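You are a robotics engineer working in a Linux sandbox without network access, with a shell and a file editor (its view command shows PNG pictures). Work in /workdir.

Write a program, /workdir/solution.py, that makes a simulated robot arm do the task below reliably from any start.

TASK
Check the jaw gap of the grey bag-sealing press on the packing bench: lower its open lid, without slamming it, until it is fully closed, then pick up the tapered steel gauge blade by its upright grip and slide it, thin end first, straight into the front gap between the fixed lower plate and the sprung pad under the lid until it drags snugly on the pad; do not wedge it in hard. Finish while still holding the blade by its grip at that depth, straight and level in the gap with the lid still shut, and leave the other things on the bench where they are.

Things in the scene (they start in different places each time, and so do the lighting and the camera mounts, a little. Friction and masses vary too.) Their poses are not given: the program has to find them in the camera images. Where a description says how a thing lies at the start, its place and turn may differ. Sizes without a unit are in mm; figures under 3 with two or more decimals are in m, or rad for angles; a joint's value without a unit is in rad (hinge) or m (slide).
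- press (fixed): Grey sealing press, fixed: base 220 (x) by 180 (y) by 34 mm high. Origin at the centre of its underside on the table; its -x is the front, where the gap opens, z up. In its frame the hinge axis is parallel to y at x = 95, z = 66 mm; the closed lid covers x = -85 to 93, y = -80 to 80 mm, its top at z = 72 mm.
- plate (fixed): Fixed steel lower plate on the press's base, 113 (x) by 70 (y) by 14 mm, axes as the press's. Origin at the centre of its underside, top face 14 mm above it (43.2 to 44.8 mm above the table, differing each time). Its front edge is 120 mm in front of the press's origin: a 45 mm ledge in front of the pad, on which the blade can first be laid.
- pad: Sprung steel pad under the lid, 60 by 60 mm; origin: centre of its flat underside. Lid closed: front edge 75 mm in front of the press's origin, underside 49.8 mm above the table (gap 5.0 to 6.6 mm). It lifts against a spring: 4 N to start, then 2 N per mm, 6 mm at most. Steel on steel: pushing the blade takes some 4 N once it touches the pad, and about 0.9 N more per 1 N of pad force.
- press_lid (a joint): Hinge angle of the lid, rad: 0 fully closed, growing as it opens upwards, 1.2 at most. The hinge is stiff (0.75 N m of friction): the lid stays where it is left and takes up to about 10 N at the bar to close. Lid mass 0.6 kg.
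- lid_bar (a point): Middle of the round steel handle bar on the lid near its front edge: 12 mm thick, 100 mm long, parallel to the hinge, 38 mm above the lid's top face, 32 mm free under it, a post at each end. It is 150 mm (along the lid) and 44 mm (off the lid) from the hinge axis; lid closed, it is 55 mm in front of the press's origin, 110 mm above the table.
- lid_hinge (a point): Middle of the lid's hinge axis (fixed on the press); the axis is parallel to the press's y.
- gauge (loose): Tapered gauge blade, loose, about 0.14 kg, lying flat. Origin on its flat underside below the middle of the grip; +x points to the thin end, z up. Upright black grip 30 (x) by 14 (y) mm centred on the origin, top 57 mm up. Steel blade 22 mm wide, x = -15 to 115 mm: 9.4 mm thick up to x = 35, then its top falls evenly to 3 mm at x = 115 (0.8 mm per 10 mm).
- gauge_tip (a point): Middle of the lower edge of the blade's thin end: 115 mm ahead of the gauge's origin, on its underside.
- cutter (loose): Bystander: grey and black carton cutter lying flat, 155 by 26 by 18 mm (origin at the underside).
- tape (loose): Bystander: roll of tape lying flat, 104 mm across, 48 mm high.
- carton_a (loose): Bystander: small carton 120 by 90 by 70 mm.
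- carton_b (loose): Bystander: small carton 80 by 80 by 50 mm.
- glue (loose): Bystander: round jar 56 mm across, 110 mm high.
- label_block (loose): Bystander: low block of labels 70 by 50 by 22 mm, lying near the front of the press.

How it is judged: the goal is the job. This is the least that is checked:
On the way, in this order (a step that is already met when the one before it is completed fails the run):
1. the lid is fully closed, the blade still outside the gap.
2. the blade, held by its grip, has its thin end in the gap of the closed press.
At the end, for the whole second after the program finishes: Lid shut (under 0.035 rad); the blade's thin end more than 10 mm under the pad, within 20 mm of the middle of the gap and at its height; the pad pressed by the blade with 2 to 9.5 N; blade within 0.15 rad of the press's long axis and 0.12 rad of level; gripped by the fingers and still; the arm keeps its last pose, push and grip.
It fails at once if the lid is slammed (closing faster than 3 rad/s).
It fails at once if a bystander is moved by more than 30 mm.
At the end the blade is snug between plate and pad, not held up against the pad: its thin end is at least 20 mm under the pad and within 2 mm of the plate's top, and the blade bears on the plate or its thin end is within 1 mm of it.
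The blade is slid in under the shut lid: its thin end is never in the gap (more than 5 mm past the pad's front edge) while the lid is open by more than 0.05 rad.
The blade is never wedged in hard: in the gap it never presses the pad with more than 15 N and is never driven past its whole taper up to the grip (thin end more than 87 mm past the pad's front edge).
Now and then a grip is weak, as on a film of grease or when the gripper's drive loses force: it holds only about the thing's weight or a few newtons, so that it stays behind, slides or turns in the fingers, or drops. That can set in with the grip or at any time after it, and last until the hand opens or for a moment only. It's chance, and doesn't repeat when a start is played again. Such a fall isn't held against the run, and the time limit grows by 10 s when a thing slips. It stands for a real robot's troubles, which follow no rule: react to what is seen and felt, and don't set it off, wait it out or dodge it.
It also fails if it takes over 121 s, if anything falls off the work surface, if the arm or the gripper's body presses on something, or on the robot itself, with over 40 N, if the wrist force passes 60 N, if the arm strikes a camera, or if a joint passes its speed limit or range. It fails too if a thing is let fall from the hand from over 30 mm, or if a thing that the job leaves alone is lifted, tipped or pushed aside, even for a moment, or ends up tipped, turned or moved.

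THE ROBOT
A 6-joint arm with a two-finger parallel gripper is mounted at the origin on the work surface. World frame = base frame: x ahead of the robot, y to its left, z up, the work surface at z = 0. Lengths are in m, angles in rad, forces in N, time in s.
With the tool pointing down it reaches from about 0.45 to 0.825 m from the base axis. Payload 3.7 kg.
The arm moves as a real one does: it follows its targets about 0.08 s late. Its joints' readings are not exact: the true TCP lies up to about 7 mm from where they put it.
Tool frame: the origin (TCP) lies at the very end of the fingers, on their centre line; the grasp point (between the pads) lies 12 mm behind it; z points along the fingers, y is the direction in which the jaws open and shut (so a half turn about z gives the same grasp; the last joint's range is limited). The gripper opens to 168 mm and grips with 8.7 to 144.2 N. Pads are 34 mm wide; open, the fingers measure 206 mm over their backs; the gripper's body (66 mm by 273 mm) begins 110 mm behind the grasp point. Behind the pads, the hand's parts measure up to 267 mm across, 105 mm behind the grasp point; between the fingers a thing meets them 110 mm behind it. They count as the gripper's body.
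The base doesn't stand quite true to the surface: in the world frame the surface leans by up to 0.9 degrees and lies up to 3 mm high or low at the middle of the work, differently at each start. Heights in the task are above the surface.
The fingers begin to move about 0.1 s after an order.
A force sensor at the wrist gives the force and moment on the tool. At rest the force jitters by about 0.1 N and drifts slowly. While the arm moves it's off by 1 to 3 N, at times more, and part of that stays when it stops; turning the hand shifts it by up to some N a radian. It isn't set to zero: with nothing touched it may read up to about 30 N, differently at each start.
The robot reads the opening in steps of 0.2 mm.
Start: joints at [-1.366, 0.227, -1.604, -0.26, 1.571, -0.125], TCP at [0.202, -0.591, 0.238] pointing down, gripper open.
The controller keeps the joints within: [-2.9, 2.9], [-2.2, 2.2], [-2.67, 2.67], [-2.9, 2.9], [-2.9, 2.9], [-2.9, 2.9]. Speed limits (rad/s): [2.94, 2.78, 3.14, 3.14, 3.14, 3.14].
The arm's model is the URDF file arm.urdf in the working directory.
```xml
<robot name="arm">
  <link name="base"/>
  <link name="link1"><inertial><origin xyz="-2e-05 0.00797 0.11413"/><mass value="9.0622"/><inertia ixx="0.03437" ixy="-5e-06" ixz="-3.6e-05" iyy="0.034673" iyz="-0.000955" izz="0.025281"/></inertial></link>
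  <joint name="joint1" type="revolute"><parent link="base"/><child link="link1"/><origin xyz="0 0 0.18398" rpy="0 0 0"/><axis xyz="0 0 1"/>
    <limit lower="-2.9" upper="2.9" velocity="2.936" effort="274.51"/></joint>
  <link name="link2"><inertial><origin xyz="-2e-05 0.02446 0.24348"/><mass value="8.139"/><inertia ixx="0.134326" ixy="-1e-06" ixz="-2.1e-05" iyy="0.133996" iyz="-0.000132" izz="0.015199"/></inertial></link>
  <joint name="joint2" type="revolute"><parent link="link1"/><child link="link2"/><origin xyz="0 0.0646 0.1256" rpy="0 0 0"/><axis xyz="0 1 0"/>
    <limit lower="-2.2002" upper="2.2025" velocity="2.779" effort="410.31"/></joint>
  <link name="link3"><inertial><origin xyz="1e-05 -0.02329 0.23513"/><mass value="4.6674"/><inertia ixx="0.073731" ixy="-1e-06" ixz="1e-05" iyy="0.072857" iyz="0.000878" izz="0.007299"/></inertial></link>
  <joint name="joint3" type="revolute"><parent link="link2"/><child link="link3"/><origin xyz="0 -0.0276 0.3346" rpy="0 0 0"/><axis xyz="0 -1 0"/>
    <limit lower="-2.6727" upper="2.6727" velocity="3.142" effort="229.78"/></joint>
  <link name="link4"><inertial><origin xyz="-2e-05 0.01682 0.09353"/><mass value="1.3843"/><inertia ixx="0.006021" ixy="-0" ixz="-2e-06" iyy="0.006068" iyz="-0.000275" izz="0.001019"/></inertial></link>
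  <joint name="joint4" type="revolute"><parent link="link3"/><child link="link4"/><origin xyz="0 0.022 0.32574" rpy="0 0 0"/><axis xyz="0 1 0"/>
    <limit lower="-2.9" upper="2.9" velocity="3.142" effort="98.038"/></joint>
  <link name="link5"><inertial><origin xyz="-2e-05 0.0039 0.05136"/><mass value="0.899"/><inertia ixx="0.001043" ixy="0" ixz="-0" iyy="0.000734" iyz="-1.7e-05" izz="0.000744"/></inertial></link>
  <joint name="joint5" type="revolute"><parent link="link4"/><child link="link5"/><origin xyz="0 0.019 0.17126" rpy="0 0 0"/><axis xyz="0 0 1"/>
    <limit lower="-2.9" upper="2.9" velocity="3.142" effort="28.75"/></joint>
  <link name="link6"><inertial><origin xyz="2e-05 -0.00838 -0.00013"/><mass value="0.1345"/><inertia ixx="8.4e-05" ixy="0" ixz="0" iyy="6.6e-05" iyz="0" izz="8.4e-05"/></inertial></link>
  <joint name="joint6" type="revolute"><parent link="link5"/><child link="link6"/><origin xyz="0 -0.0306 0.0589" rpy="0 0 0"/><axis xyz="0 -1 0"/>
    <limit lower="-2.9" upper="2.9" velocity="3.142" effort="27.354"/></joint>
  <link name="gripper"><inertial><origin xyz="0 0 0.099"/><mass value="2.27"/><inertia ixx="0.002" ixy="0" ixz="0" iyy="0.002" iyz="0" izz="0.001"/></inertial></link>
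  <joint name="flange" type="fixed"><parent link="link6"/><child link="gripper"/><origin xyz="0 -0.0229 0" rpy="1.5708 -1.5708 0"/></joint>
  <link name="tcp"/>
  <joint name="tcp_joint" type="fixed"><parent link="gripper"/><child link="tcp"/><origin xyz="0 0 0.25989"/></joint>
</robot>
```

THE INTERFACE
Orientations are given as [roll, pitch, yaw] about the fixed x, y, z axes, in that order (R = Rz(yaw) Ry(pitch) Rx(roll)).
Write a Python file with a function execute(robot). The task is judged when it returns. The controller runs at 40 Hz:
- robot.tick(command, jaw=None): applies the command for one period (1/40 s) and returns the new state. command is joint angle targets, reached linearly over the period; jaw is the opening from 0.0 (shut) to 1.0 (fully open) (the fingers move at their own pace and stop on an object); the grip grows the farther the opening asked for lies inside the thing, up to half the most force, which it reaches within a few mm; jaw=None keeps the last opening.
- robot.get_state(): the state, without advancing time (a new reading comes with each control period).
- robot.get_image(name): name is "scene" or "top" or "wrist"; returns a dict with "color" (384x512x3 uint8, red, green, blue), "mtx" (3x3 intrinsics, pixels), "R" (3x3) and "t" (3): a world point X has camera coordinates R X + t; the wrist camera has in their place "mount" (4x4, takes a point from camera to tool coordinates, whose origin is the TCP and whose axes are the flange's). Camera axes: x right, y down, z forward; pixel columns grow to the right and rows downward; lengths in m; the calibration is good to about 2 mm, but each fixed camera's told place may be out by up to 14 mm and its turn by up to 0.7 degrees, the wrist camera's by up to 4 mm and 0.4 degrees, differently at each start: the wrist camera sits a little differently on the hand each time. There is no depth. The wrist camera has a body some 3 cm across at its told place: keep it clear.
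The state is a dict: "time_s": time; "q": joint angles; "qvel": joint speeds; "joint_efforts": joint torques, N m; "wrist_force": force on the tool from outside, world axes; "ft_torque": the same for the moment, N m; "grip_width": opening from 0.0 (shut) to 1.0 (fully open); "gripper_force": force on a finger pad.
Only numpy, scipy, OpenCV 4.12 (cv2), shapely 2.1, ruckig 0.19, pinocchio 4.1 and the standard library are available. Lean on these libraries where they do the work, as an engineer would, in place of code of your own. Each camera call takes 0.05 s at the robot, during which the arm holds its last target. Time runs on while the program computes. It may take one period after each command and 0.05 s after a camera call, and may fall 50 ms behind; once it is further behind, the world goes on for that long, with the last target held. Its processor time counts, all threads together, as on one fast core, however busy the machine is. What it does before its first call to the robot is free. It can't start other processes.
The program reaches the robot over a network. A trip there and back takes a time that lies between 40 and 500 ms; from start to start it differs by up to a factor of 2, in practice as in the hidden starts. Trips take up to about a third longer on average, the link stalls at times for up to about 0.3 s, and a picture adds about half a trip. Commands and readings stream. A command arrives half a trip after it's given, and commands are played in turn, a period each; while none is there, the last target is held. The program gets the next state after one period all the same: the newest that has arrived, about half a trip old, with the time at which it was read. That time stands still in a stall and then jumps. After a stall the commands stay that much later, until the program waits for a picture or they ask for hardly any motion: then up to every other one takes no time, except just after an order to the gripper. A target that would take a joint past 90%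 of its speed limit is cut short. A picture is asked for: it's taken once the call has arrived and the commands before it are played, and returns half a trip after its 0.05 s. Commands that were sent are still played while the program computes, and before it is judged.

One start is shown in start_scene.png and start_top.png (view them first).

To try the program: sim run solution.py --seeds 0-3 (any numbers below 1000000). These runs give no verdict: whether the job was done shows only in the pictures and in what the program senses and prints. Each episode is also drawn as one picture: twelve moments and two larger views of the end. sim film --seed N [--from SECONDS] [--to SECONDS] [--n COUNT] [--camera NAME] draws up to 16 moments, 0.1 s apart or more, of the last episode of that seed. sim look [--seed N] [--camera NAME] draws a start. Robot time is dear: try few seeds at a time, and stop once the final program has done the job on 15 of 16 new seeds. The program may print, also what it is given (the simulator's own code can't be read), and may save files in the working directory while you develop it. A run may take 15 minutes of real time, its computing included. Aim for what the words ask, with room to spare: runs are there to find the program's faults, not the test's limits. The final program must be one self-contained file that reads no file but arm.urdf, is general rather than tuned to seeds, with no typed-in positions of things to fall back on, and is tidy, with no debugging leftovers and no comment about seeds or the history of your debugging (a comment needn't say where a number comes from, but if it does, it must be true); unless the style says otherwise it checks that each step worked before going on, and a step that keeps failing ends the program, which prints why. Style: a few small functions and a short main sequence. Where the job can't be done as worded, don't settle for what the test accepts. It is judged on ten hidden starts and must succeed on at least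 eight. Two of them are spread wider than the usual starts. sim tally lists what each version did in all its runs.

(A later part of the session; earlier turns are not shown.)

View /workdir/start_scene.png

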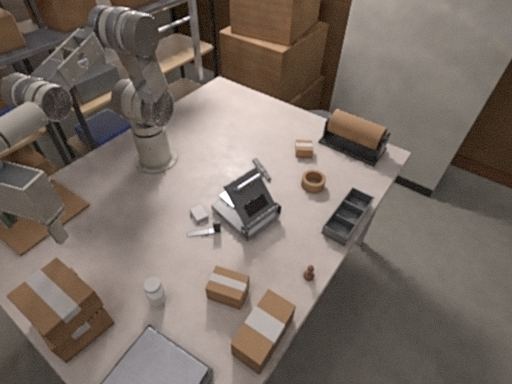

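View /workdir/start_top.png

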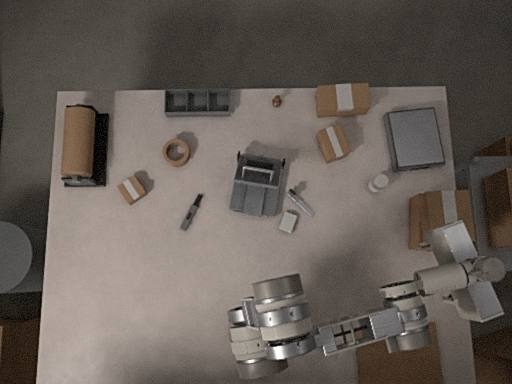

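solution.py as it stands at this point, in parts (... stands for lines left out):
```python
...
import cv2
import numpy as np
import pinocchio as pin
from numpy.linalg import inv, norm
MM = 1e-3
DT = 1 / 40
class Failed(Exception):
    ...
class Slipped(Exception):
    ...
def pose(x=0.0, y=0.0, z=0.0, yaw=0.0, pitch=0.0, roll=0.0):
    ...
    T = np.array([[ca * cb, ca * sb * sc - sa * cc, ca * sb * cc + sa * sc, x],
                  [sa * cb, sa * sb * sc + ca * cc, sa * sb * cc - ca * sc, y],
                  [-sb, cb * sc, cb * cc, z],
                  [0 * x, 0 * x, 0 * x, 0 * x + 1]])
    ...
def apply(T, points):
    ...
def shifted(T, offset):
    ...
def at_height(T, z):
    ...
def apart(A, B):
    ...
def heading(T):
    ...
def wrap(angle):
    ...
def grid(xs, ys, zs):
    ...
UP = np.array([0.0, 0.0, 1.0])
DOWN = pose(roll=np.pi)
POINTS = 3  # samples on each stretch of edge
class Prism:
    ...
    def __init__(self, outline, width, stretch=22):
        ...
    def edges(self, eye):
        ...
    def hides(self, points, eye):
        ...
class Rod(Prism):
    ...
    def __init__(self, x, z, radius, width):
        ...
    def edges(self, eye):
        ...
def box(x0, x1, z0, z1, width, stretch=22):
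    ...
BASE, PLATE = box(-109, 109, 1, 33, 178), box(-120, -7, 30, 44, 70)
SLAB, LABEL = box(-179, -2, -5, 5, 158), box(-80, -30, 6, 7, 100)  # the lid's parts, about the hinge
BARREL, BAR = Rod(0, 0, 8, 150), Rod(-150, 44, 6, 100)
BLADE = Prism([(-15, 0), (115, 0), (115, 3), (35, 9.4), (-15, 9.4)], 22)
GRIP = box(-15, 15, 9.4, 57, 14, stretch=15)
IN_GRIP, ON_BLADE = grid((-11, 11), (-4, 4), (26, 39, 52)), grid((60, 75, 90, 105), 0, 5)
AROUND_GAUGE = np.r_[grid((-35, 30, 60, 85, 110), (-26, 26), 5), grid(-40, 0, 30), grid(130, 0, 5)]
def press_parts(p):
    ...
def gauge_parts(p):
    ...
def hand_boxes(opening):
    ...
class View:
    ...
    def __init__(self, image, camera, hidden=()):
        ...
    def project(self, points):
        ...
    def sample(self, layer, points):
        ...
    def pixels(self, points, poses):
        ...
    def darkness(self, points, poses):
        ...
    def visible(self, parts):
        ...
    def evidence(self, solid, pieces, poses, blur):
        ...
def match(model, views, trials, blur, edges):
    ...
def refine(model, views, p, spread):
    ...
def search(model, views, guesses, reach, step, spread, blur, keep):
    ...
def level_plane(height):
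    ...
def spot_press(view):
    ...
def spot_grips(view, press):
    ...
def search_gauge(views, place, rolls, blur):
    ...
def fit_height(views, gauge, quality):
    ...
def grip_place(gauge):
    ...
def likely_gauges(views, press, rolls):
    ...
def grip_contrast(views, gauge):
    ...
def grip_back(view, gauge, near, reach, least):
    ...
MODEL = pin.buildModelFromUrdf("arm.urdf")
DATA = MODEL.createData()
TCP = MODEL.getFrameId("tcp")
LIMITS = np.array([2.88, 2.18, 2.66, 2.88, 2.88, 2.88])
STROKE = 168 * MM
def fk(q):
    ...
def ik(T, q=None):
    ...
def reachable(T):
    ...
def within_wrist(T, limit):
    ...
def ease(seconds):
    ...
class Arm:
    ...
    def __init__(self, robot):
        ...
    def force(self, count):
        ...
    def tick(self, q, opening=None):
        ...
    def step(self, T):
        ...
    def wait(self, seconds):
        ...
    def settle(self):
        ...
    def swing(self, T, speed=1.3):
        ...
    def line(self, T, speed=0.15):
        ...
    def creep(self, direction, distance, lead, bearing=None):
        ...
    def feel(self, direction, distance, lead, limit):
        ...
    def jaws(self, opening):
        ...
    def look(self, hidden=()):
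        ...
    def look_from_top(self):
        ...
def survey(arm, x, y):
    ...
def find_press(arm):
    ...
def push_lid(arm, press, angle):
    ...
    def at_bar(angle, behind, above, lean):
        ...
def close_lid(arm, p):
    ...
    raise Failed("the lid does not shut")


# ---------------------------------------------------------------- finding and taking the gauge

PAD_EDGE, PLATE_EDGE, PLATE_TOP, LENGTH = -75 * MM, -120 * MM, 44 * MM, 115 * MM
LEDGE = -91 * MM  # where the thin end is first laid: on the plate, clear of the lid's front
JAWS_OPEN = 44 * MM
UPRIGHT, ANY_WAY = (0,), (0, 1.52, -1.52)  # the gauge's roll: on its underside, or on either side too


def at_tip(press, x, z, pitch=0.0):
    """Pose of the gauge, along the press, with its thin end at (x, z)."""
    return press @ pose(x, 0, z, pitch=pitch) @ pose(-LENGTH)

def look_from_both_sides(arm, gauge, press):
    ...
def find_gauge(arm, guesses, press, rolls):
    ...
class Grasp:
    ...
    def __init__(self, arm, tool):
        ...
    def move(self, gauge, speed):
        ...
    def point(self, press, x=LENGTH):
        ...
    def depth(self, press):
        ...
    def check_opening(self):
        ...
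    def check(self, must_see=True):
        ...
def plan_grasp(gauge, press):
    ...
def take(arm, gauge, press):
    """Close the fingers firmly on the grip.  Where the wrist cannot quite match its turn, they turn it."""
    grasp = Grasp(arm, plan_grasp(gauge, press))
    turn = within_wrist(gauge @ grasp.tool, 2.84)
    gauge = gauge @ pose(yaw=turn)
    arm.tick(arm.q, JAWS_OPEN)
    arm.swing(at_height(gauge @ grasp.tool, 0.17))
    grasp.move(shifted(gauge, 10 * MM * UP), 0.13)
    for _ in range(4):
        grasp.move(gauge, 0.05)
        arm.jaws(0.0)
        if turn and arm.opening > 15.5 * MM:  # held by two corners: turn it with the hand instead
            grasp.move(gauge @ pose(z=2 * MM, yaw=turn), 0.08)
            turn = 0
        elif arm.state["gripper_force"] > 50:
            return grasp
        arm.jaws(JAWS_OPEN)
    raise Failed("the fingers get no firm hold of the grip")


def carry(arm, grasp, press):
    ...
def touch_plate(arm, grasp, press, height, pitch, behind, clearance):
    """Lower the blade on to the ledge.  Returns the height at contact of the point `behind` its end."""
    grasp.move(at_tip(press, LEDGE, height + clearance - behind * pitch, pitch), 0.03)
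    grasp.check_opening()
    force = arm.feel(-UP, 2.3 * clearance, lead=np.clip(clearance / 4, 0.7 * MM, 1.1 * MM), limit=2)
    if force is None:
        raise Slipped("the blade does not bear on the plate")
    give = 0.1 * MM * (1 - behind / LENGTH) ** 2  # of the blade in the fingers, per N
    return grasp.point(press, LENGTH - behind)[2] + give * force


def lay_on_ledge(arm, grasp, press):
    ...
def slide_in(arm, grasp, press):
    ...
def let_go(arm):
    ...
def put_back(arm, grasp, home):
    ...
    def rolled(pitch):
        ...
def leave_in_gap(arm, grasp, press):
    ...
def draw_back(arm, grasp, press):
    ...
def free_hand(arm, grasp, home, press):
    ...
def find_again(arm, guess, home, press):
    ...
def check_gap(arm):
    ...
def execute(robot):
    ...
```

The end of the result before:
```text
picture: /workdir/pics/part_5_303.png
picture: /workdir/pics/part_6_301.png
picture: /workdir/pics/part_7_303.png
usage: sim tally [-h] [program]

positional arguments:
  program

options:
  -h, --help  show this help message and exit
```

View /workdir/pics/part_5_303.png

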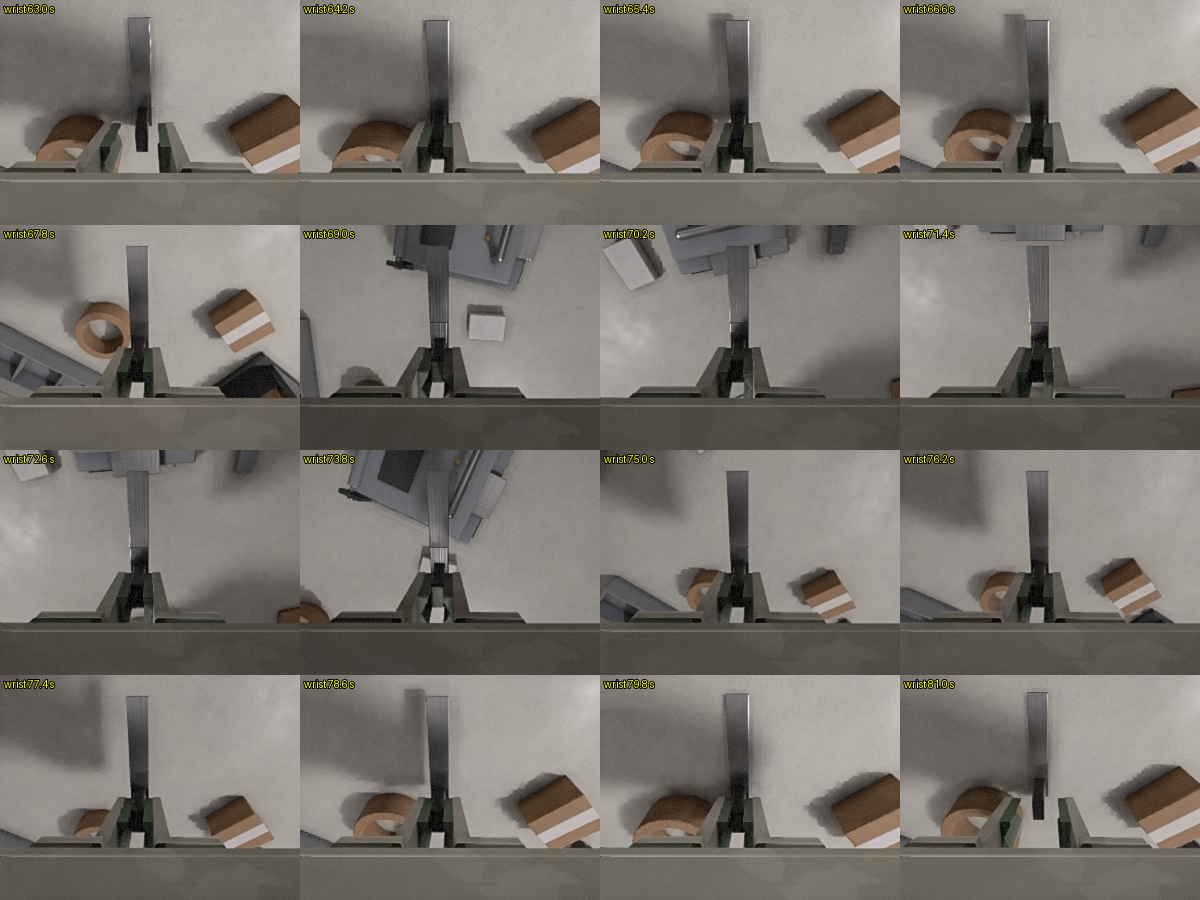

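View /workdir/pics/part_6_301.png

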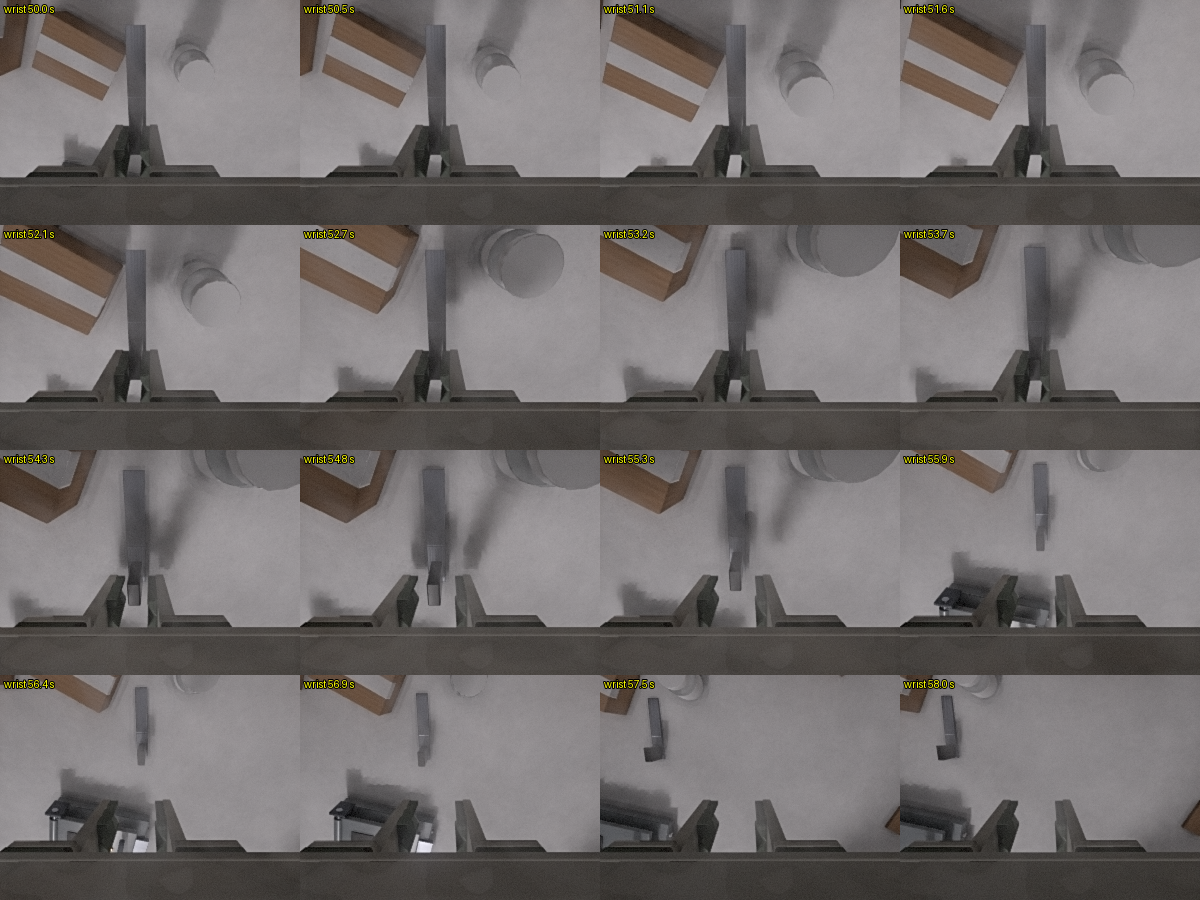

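```bash
cd /workdir && for s in 300 301 302 303 304 305 306 307; do sim film --seed $s --n 2 --camera top; done; sim film --seed 303 --from 71 --to 71.2 --n 2 --camera wrist; python3 -c "
import cv2,glob
for f in sorted(glob.glob('pics/part_*_30?.png')): print(f,cv2.imread(f).shape)
import pickle
print(pickle.load(open('dev/rec/w1_04318.pkl','rb'))['ims'][1]['mount'])"
```

```text
picture: /workdir/pics/part_8_300.png
picture: /workdir/pics/part_9_301.png
picture: /workdir/pics/part_10_302.png
picture: /workdir/pics/part_11_303.png
picture: /workdir/pics/part_12_304.png
picture: /workdir/pics/part_13_305.png
picture: /workdir/pics/part_14_306.png
picture: /workdir/pics/part_15_307.png
picture: /workdir/pics/part_16_303.png
pics/part_10_302.png (450, 1200, 3)
pics/part_11_303.png (450, 1200, 3)
pics/part_12_304.png (450, 1200, 3)
pics/part_13_305.png (450, 1200, 3)
pics/part_14_306.png (450, 1200, 3)
pics/part_15_307.png (450, 1200, 3)
pics/part_16_303.png (450, 1200, 3)
pics/part_3_303.png (900, 1200, 3)
pics/part_4_301.png (900, 1200, 3)
pics/part_5_303.png (900, 1200, 3)
pics/part_6_301.png (900, 1200, 3)
pics/part_7_303.png (900, 1200, 3)
pics/part_8_300.png (450, 1200, 3)
pics/part_9_301.png (450, 1200, 3)
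[[ 7.37832326e-04 -9.62817441e-01 -2.70151866e-01  9.24103127e-02]
 [ 9.99999191e-01  9.90333011e-04 -7.98358972e-04  1.43484150e-02]
 [ 1.03621425e-03 -2.70151059e-01  9.62817393e-01 -2.19774647e-01]
 [ 0.00000000e+00  0.00000000e+00  0.00000000e+00  1.00000000e+00]]
```

```bash
cd /workdir && python3 -c "
import cv2,numpy as np
L=[]
for k,s in zip(range(8,16),range(300,308)):
    a=cv2.imread(f'pics/part_{k}_{s}.png').astype(float);d=np.clip(128+3*(a[:,600:]-a[:,:600]),0,255).astype(np.uint8);L.append(d[60:400,40:560])
L.append(cv2.imread('pics/part_16_303.png')[110:450,40:560])
cv2.imwrite('dev/m.png',np.vstack([np.hstack(L[i:i+3]) for i in (0,3,6)]))"
```

View /workdir/dev/m.png

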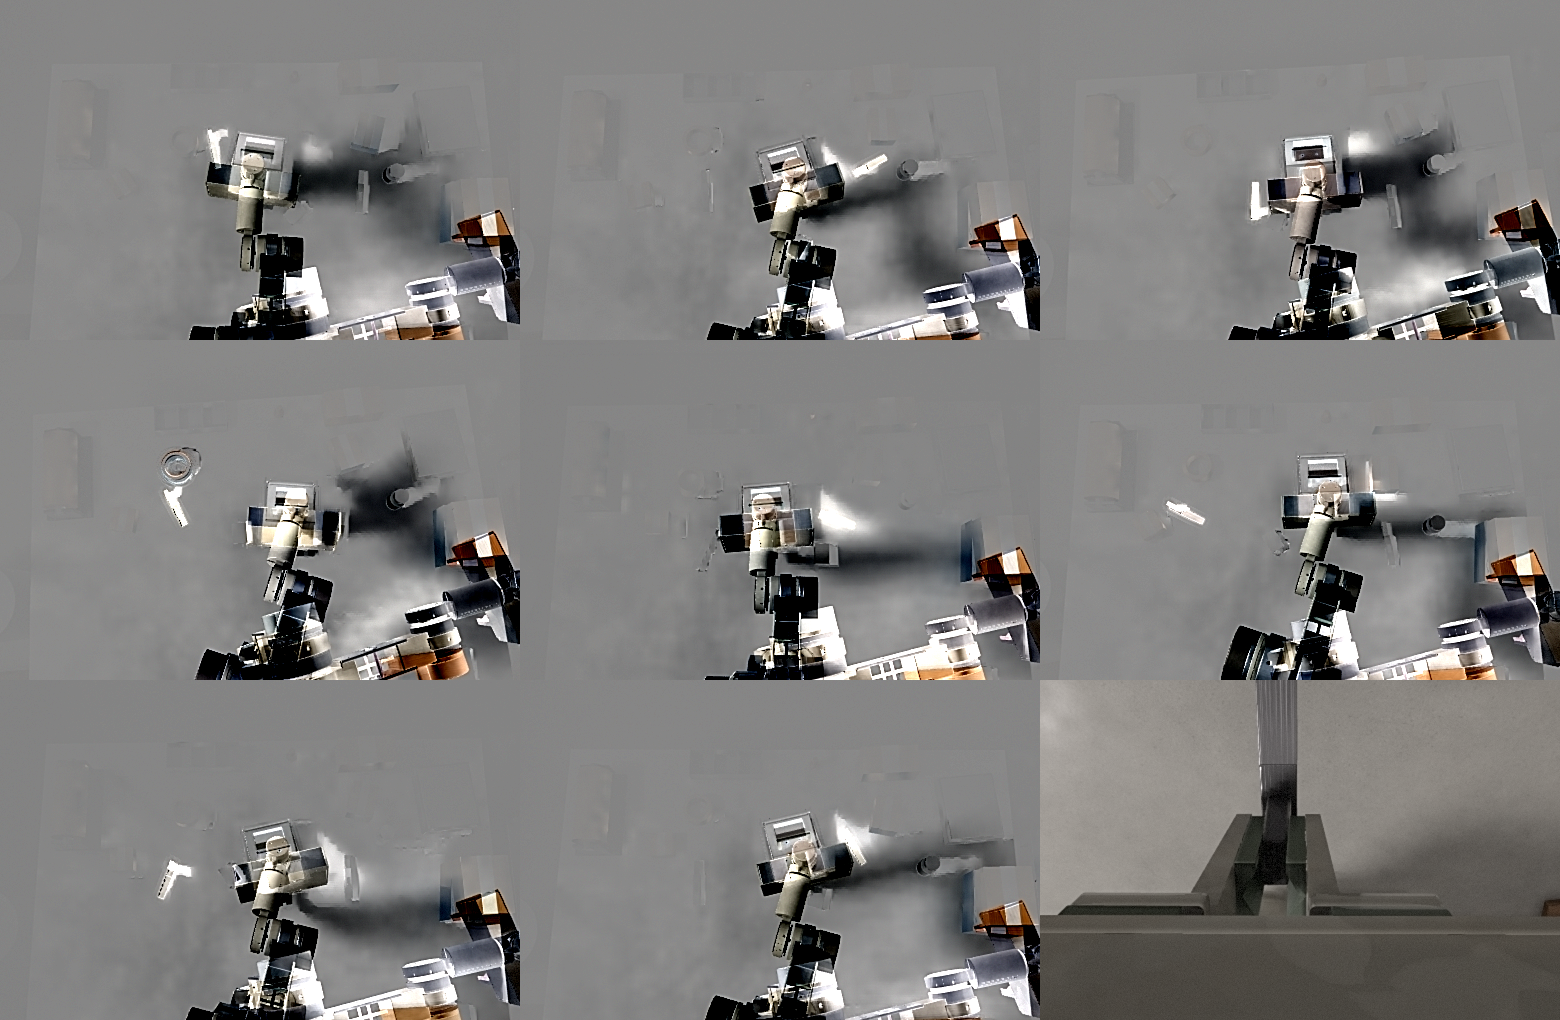

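```bash
cd /workdir && for t in 25 44 58 71 86 100; do sim film --seed 303 --from 0 --to $t --n 2 --camera top; done; python3 -c "
import cv2,numpy as np
L=[]
for k in range(17,23):
    a=cv2.imread(f'pics/part_{k}_303.png').astype(float);d=np.clip(128+3*(a[:,600:]-a[:,:600]),0,255).astype(np.uint8)
    L.append(cv2.resize(np.vstack([d[150:260,170:280],a[150:260,770:880].astype(np.uint8)]),None,fx=2.5,fy=2.5))
cv2.imwrite('dev/m.png',np.hstack(L))"; sim film --seed 303 --from 34 --to 37 --n 9 --camera wrist
```

View /workdir/dev/m.png

View /workdir/pics/part_7_303.png

```text
picture: /workdir/pics/part_17_303.png
picture: /workdir/pics/part_18_303.png
picture: /workdir/pics/part_19_303.png
picture: /workdir/pics/part_20_303.png
picture: /workdir/pics/part_21_303.png
picture: /workdir/pics/part_22_303.png
picture: /workdir/pics/part_23_303.png
```

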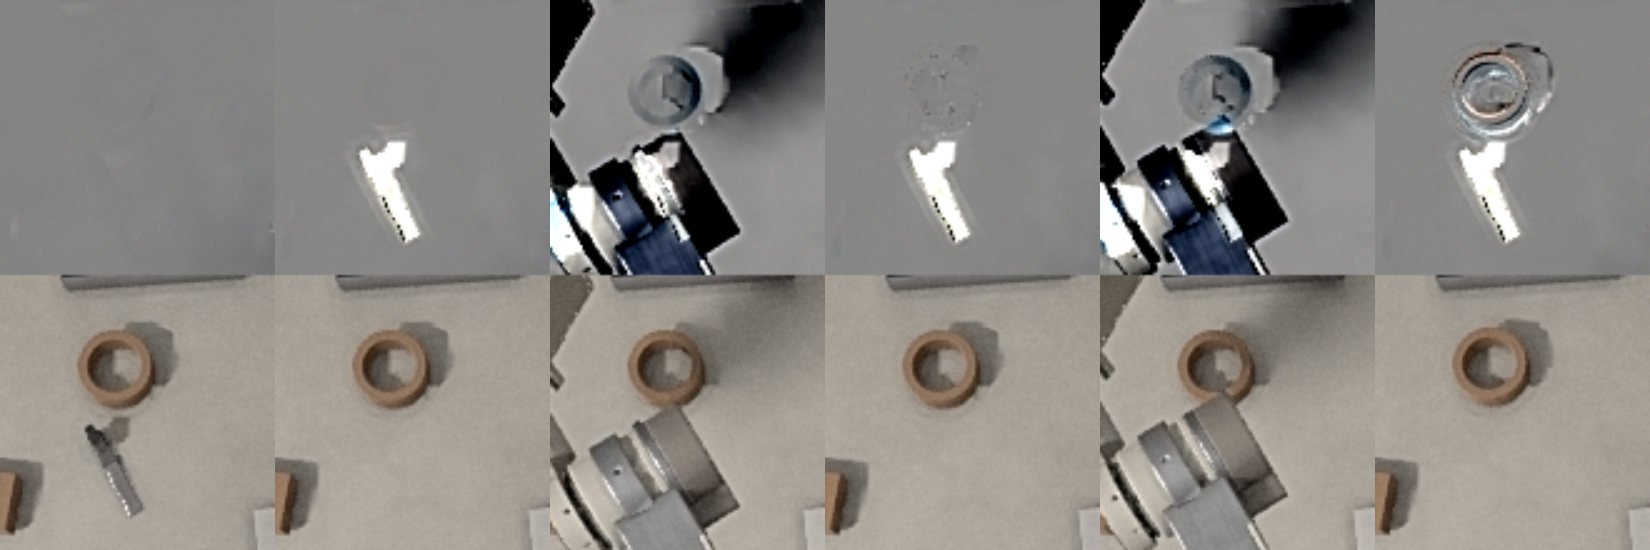

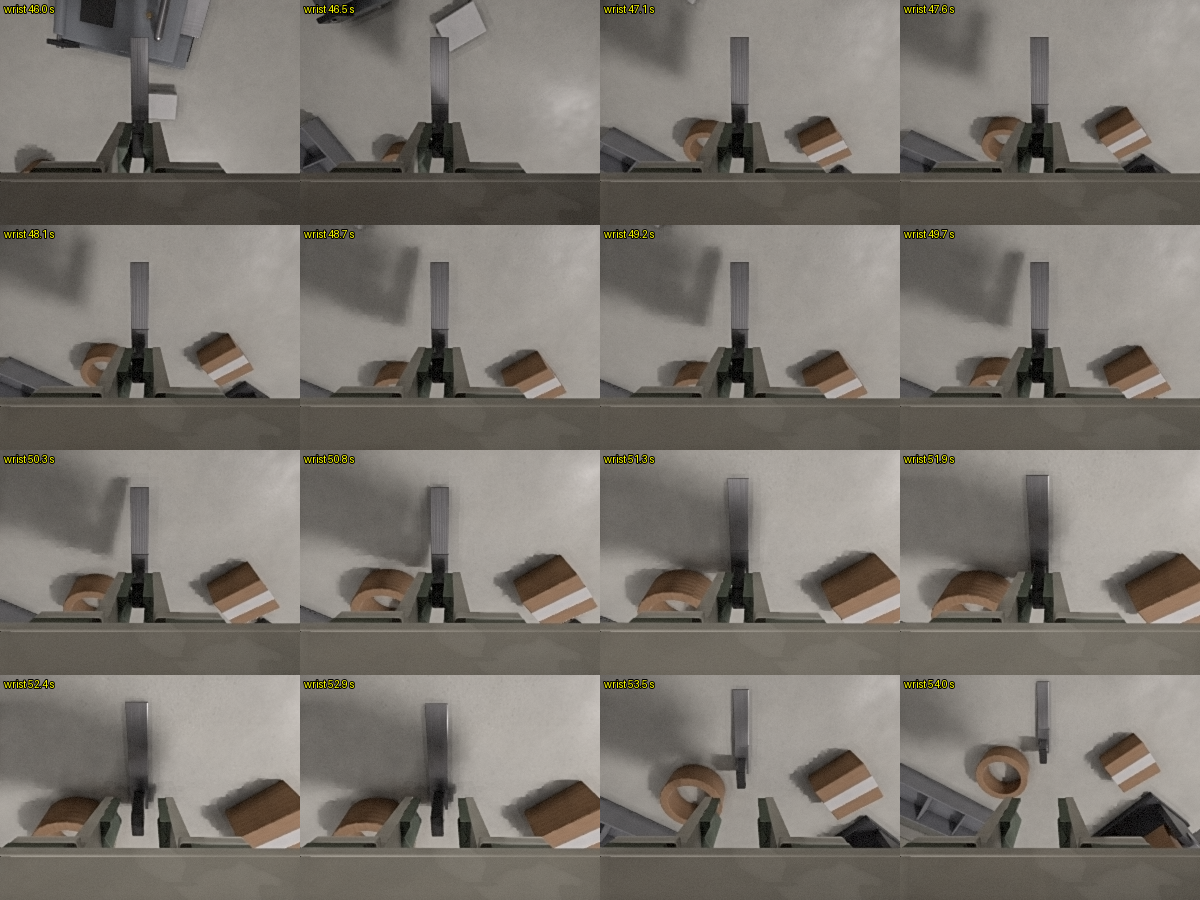

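```bash
cd /workdir && for t in "64.4 64.6" "65.8 66.2" "70.6 70.9" "71.1 71.4"; do set -- $t; sim film --seed 303 --from $1 --to $2 --n 2 --camera wrist; done; python3 -c "
import cv2,numpy as np
L=[]
for k in range(24,28):
    a=cv2.imread(f'pics/part_{k}_303.png')
    for o in (0,600): L.append(cv2.resize((255*(a[20:360,o+240:o+320]/255.)**.6).astype(np.uint8),None,fx=2.5,fy=2.5))
cv2.imwrite('dev/m.png',np.hstack(L))"
```

View /workdir/dev/m.png

```text
picture: /workdir/pics/part_24_303.png
picture: /workdir/pics/part_25_303.png
picture: /workdir/pics/part_26_303.png
picture: /workdir/pics/part_27_303.png
```

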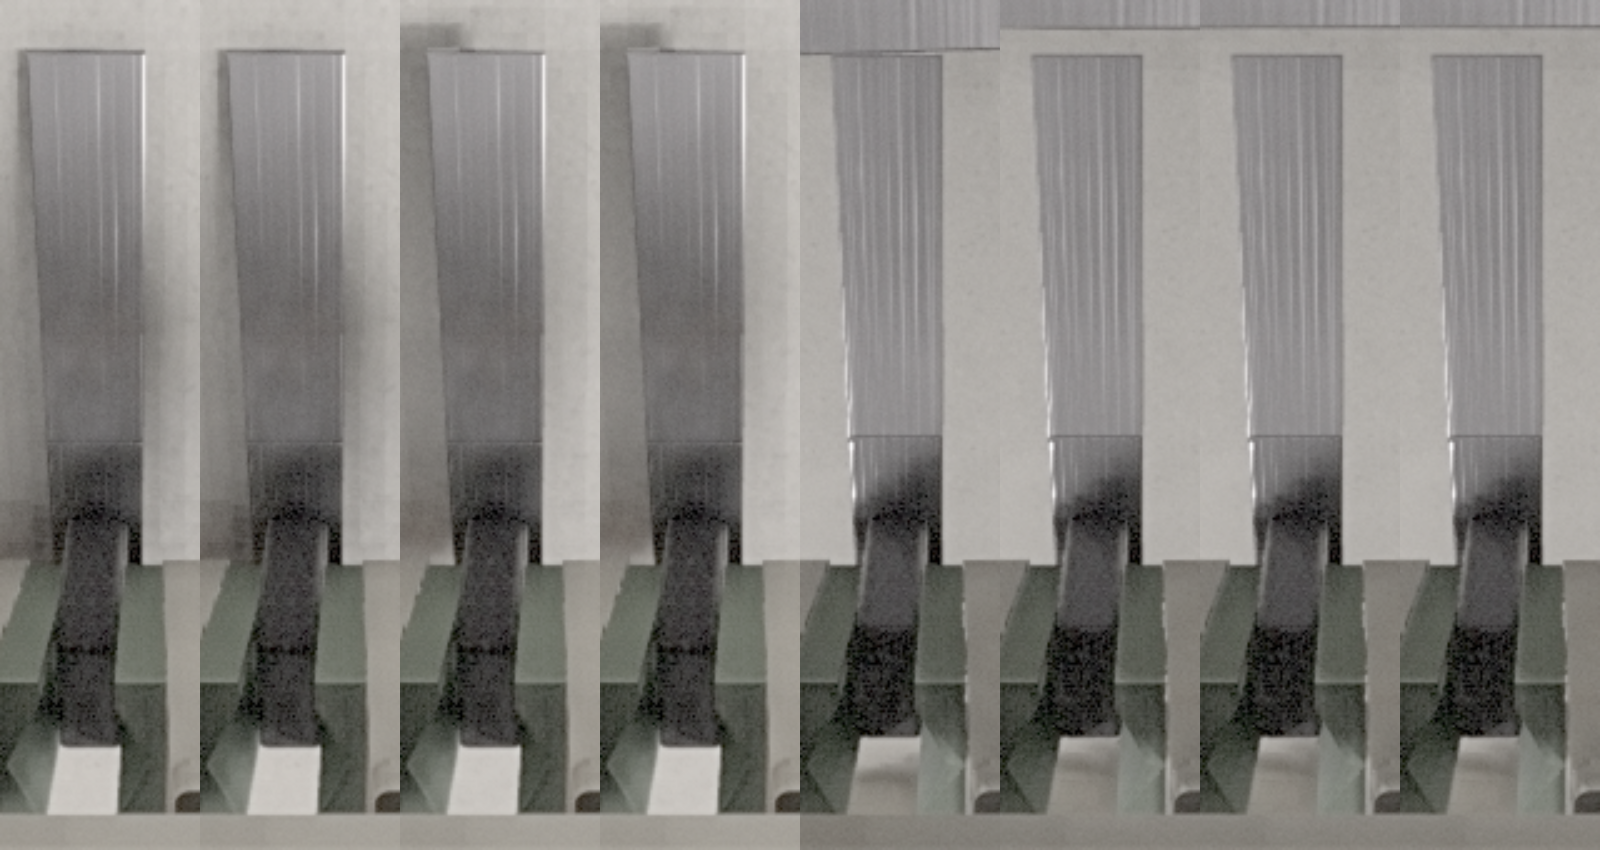

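```bash
cd /workdir && python3 - <<'E'
s=open('solution.py').read()
s=s.replace("JAWS_OPEN = 44 * MM\n","JAWS_OPEN = 34 * MM  # no wider than needed: other things may lie close to the grip\n")
s=s.replace('''    arm.tick(arm.q, JAWS_OPEN)
    arm.swing(at_height(gauge @ grasp.tool, 0.17))''','''    opening = JAWS_OPEN + 25 * MM * abs(turn)
    arm.tick(arm.q, opening)
    arm.swing(at_height(gauge @ grasp.tool, 0.17))''')
s=s.replace('''            return grasp
        arm.jaws(JAWS_OPEN)''','''            return grasp
        arm.jaws(opening)''')
open('solution.py','w').write(s)
E
grep -n "JAWS_OPEN\|(opening)" solution.py; sim run solution.py --seeds 400-407 | grep -v drawn; sim tally | tail -1
```

```text
146:def hand_boxes(opening):
577:JAWS_OPEN = 34 * MM  # no wider than needed: other things may lie close to the grip
670:    opening = JAWS_OPEN + 25 * MM * abs(turn)
682:        arm.jaws(opening)
758:    arm.jaws(JAWS_OPEN)
seed 400: ran (72.3 s, 4.16 s of it while the program computed)
  peaks (forces smoothed over 0.04 s; joint_speed as a share of its limit): {'wrist_N': 23.81, 'joint_speed': 0.62}
  printed:
    snug: the thin end is 45 mm under the pad, drag 2.1 N
seed 401: ran (66.37 s, 4.49 s of it while the program computed)
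  peaks (forces smoothed over 0.04 s; joint_speed as a share of its limit): {'wrist_N': 24.15, 'joint_speed': 0.61}
  printed:
    snug: the thin end is 37 mm under the pad, drag 1.8 N
seed 402: ran (73.04 s, 5.14 s of it while the program computed)
  peaks (forces smoothed over 0.04 s; joint_speed as a share of its limit): {'wrist_N': 17.54, 'joint_speed': 0.61}
  printed:
    snug: the thin end is 50 mm under the pad, drag 1.6 N
seed 403: ran (67.05 s, 4.81 s of it while the program computed)
  peaks (forces smoothed over 0.04 s; joint_speed as a share of its limit): {'wrist_N': 29.29, 'joint_speed': 0.55}
  printed:
    snug: the thin end is 34 mm under the pad, drag 2.2 N
seed 404: ran (65.72 s, 4.12 s of it while the program computed)
  peaks (forces smoothed over 0.04 s; joint_speed as a share of its limit): {'wrist_N': 37.44, 'joint_speed': 0.48}
  printed:
    snug: the thin end is 51 mm under the pad, drag 2.2 N
seed 405: ran (67.45 s, 4.71 s of it while the program computed)
  peaks (forces smoothed over 0.04 s; joint_speed as a share of its limit): {'wrist_N': 29.48, 'joint_speed': 0.58}
  printed:
    snug: the thin end is 50 mm under the pad, drag 1.8 N
seed 406: ran (69.73 s, 4.72 s of it while the program computed)
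  peaks (forces smoothed over 0.04 s; joint_speed as a share of its limit): {'wrist_N': 26.03, 'joint_speed': 0.63}
  printed:
    snug: the thin end is 33 mm under the pad, drag 2.2 N
seed 407: ran (71.32 s, 4.49 s of it while the program computed)
  peaks (forces smoothed over 0.04 s; joint_speed as a share of its limit): {'wrist_N': 30.85, 'joint_speed': 0.65}
  printed:
    snug: the thin end is 36 mm under the pad, drag 2.1 N
8 run
version 24, solution.py as it stands: 8 runs, on seeds 400-407; peak wrist force 37 N, highest fall 0 mm, largest shift of a thing to be left alone 0 mm
```

```bash
cd /workdir && sim run solution.py --seeds 408-415; sim tally | tail -1
```

```text
seed 408: ran (77.06 s, 4.77 s of it while the program computed)
  peaks (forces smoothed over 0.04 s; joint_speed as a share of its limit): {'wrist_N': 28.28, 'joint_speed': 0.59}
  printed:
    snug: the thin end is 36 mm under the pad, drag 1.7 N
seed 409: ran (93.87 s, 5.5 s of it while the program computed)
  peaks (forces smoothed over 0.04 s; joint_speed as a share of its limit): {'wrist_N': 26.92, 'joint_speed': 0.68}
  printed:
    snug: the thin end is 43 mm under the pad, drag 2.1 N
seed 410: ran (65.12 s, 5.11 s of it while the program computed)
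  peaks (forces smoothed over 0.04 s; joint_speed as a share of its limit): {'wrist_N': 24.37, 'joint_speed': 0.56}
  printed:
    snug: the thin end is 37 mm under the pad, drag 2.0 N
seed 411: ran (74.28 s, 5.13 s of it while the program computed)
  peaks (forces smoothed over 0.04 s; joint_speed as a share of its limit): {'wrist_N': 32.33, 'joint_speed': 0.68}
  printed:
    snug: the thin end is 36 mm under the pad, drag 2.1 N
seed 412: ran (66.13 s, 4.03 s of it while the program computed)
  peaks (forces smoothed over 0.04 s; joint_speed as a share of its limit): {'wrist_N': 27.68, 'joint_speed': 0.54}
  printed:
    snug: the thin end is 40 mm under the pad, drag 2.1 N
seed 413: ran (75.63 s, 7.22 s of it while the program computed)
  peaks (forces smoothed over 0.04 s; joint_speed as a share of its limit): {'wrist_N': 23.4, 'joint_speed': 0.64}
  printed:
    snug: the thin end is 49 mm under the pad, drag 2.4 N
seed 414: ran (64.09 s, 5.59 s of it while the program computed)
  peaks (forces smoothed over 0.04 s; joint_speed as a share of its limit): {'wrist_N': 32.4, 'joint_speed': 0.5}
  printed:
    snug: the thin end is 35 mm under the pad, drag 2.0 N
seed 415: ran (73.66 s, 5.83 s of it while the program computed)
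  peaks (forces smoothed over 0.04 s; joint_speed as a share of its limit): {'wrist_N': 30.39, 'joint_speed': 0.56}
  printed:
    snug: the thin end is 40 mm under the pad, drag 2.2 N
seed 408 drawn, picture: /workdir/pics/film_86_408.png
seed 409 drawn, picture: /workdir/pics/film_86_409.png
seed 410 drawn, picture: /workdir/pics/film_86_410.png
seed 411 drawn, picture: /workdir/pics/film_86_411.png
seed 412 drawn, picture: /workdir/pics/film_86_412.png
seed 413 drawn, picture: /workdir/pics/film_86_413.png
seed 414 drawn, picture: /workdir/pics/film_86_414.png
seed 415 drawn, picture: /workdir/pics/film_86_415.png
8 run
version 24, solution.py as it stands: 16 runs, on seeds 400-415; peak wrist force 37 N, highest fall 0 mm, largest shift of a thing to be left alone 0 mm
```

```bash
cd /workdir && python3 -c "
import cv2,glob,numpy as np
L=[cv2.resize(cv2.imread(sorted(glob.glob(f'pics/film_*_{s}.png'))[-1])[675:,:600],(400,300)) for s in range(400,416)]
cv2.imwrite('dev/m.png',np.vstack([np.hstack(L[i:i+4]) for i in range(0,16,4)]))"; grep -n -i "seed\|debug\|pickle\|open(" solution.py; awk 'length>120' solution.py; wc -l solution.py
```

View /workdir/dev/m.png

View /workdir/pics/film_86_409.png

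```text
858 solution.py
```

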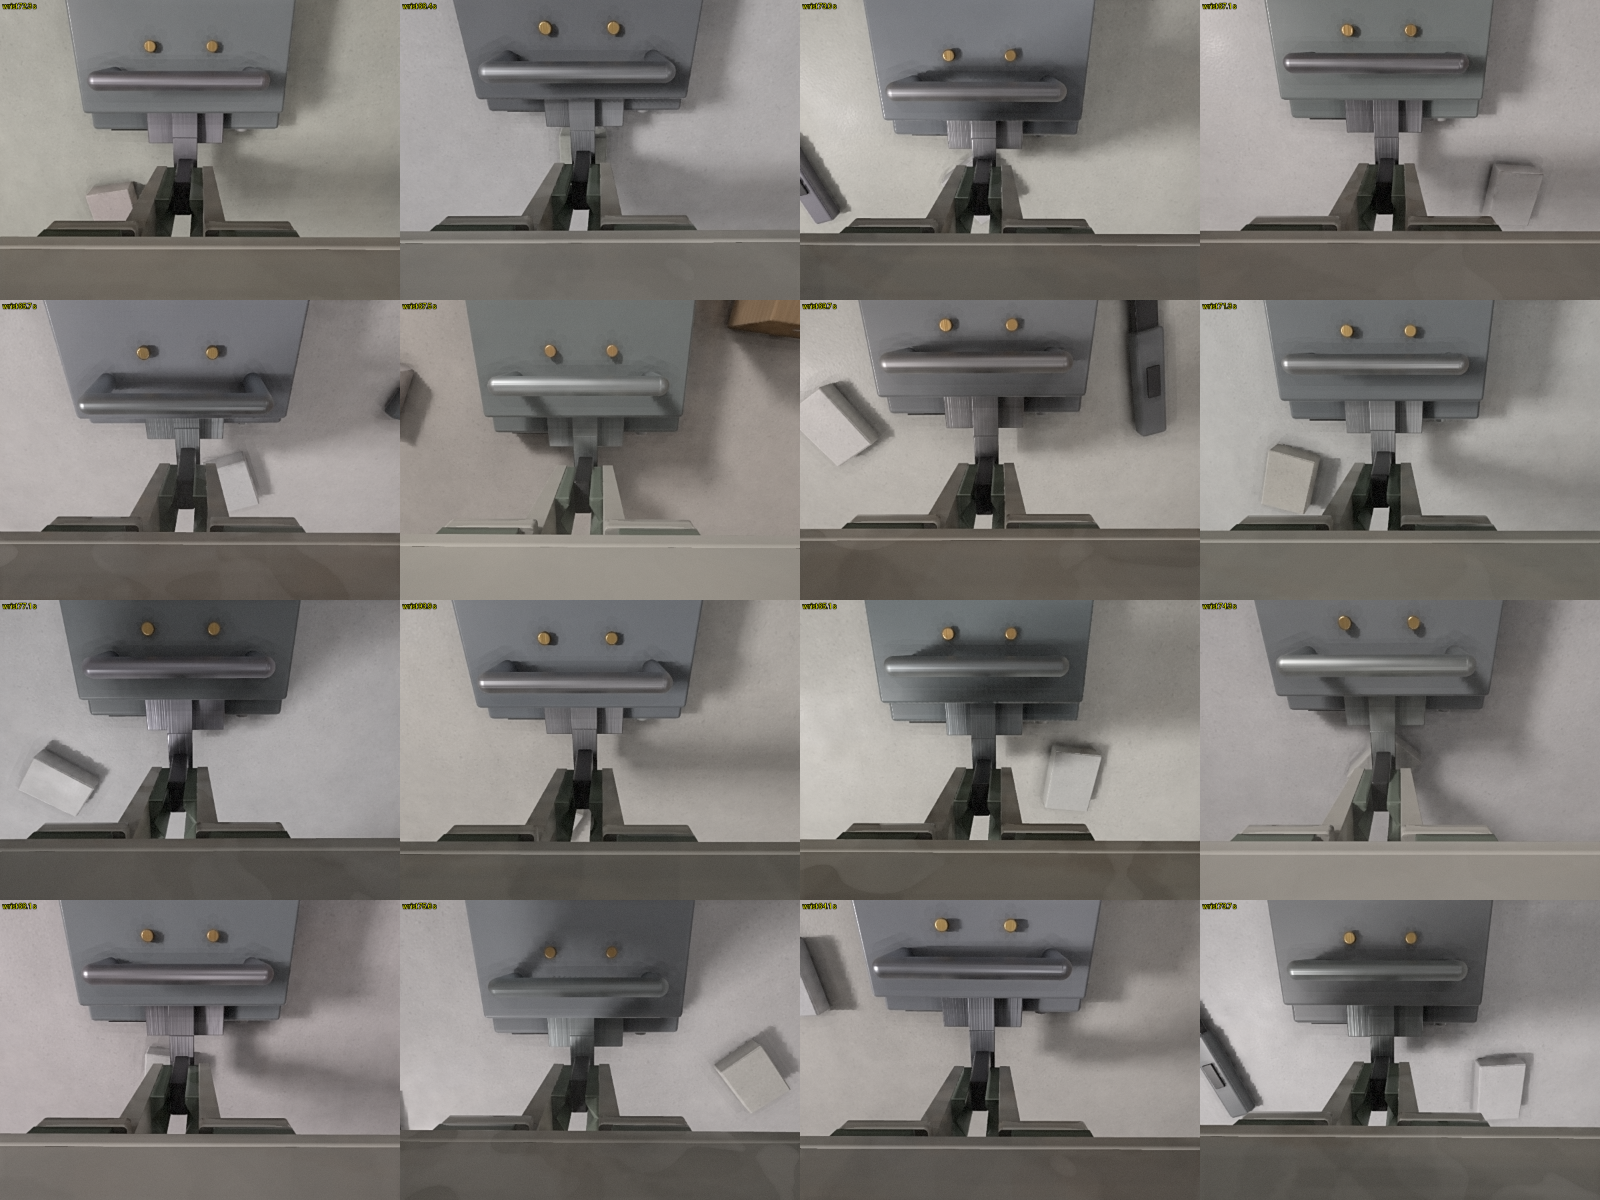

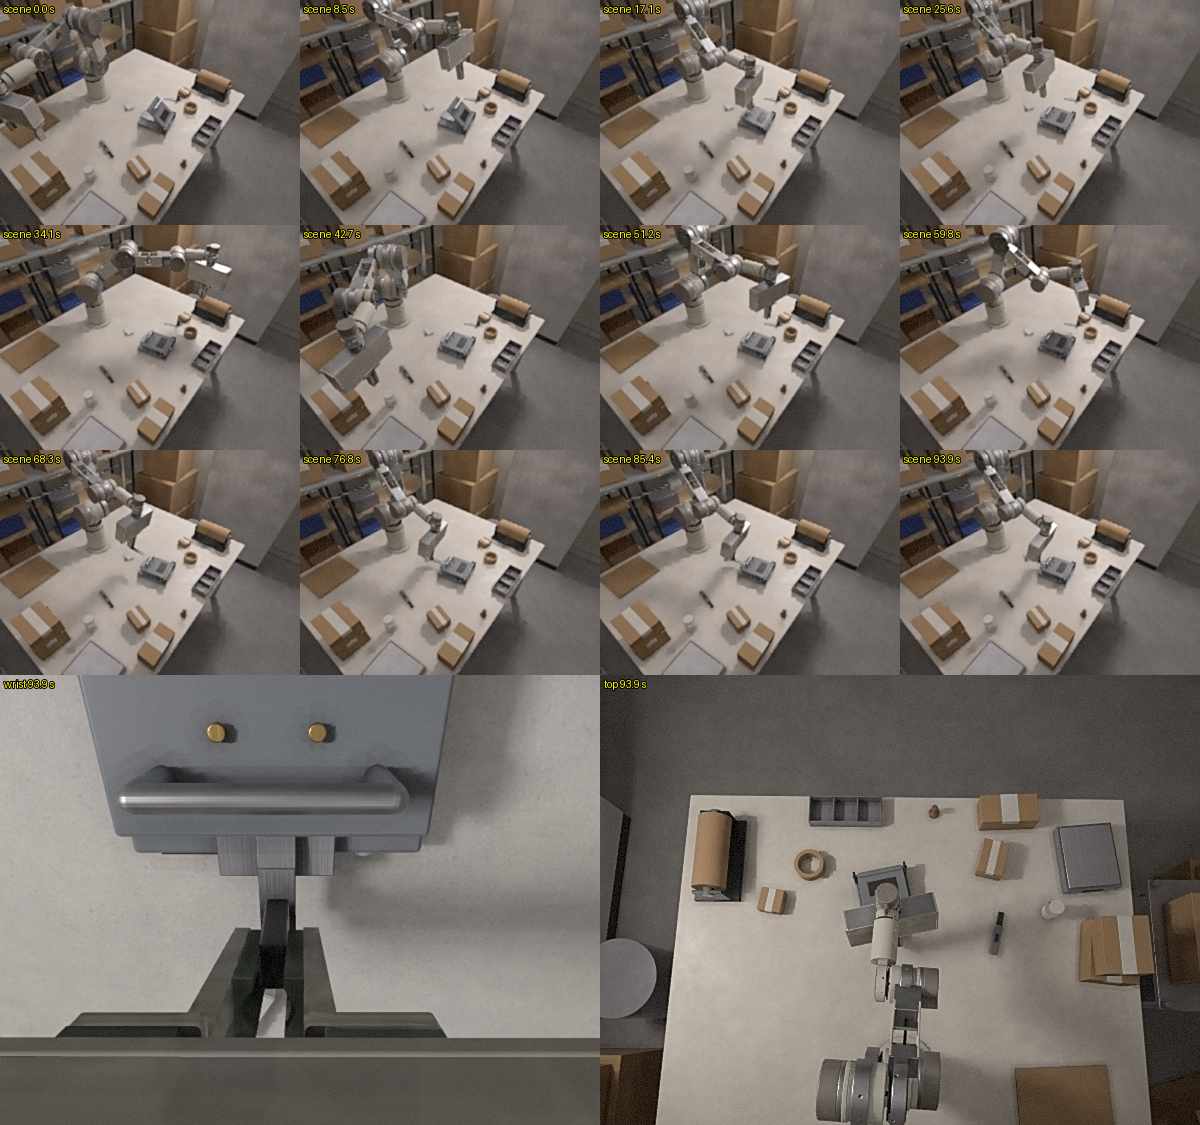

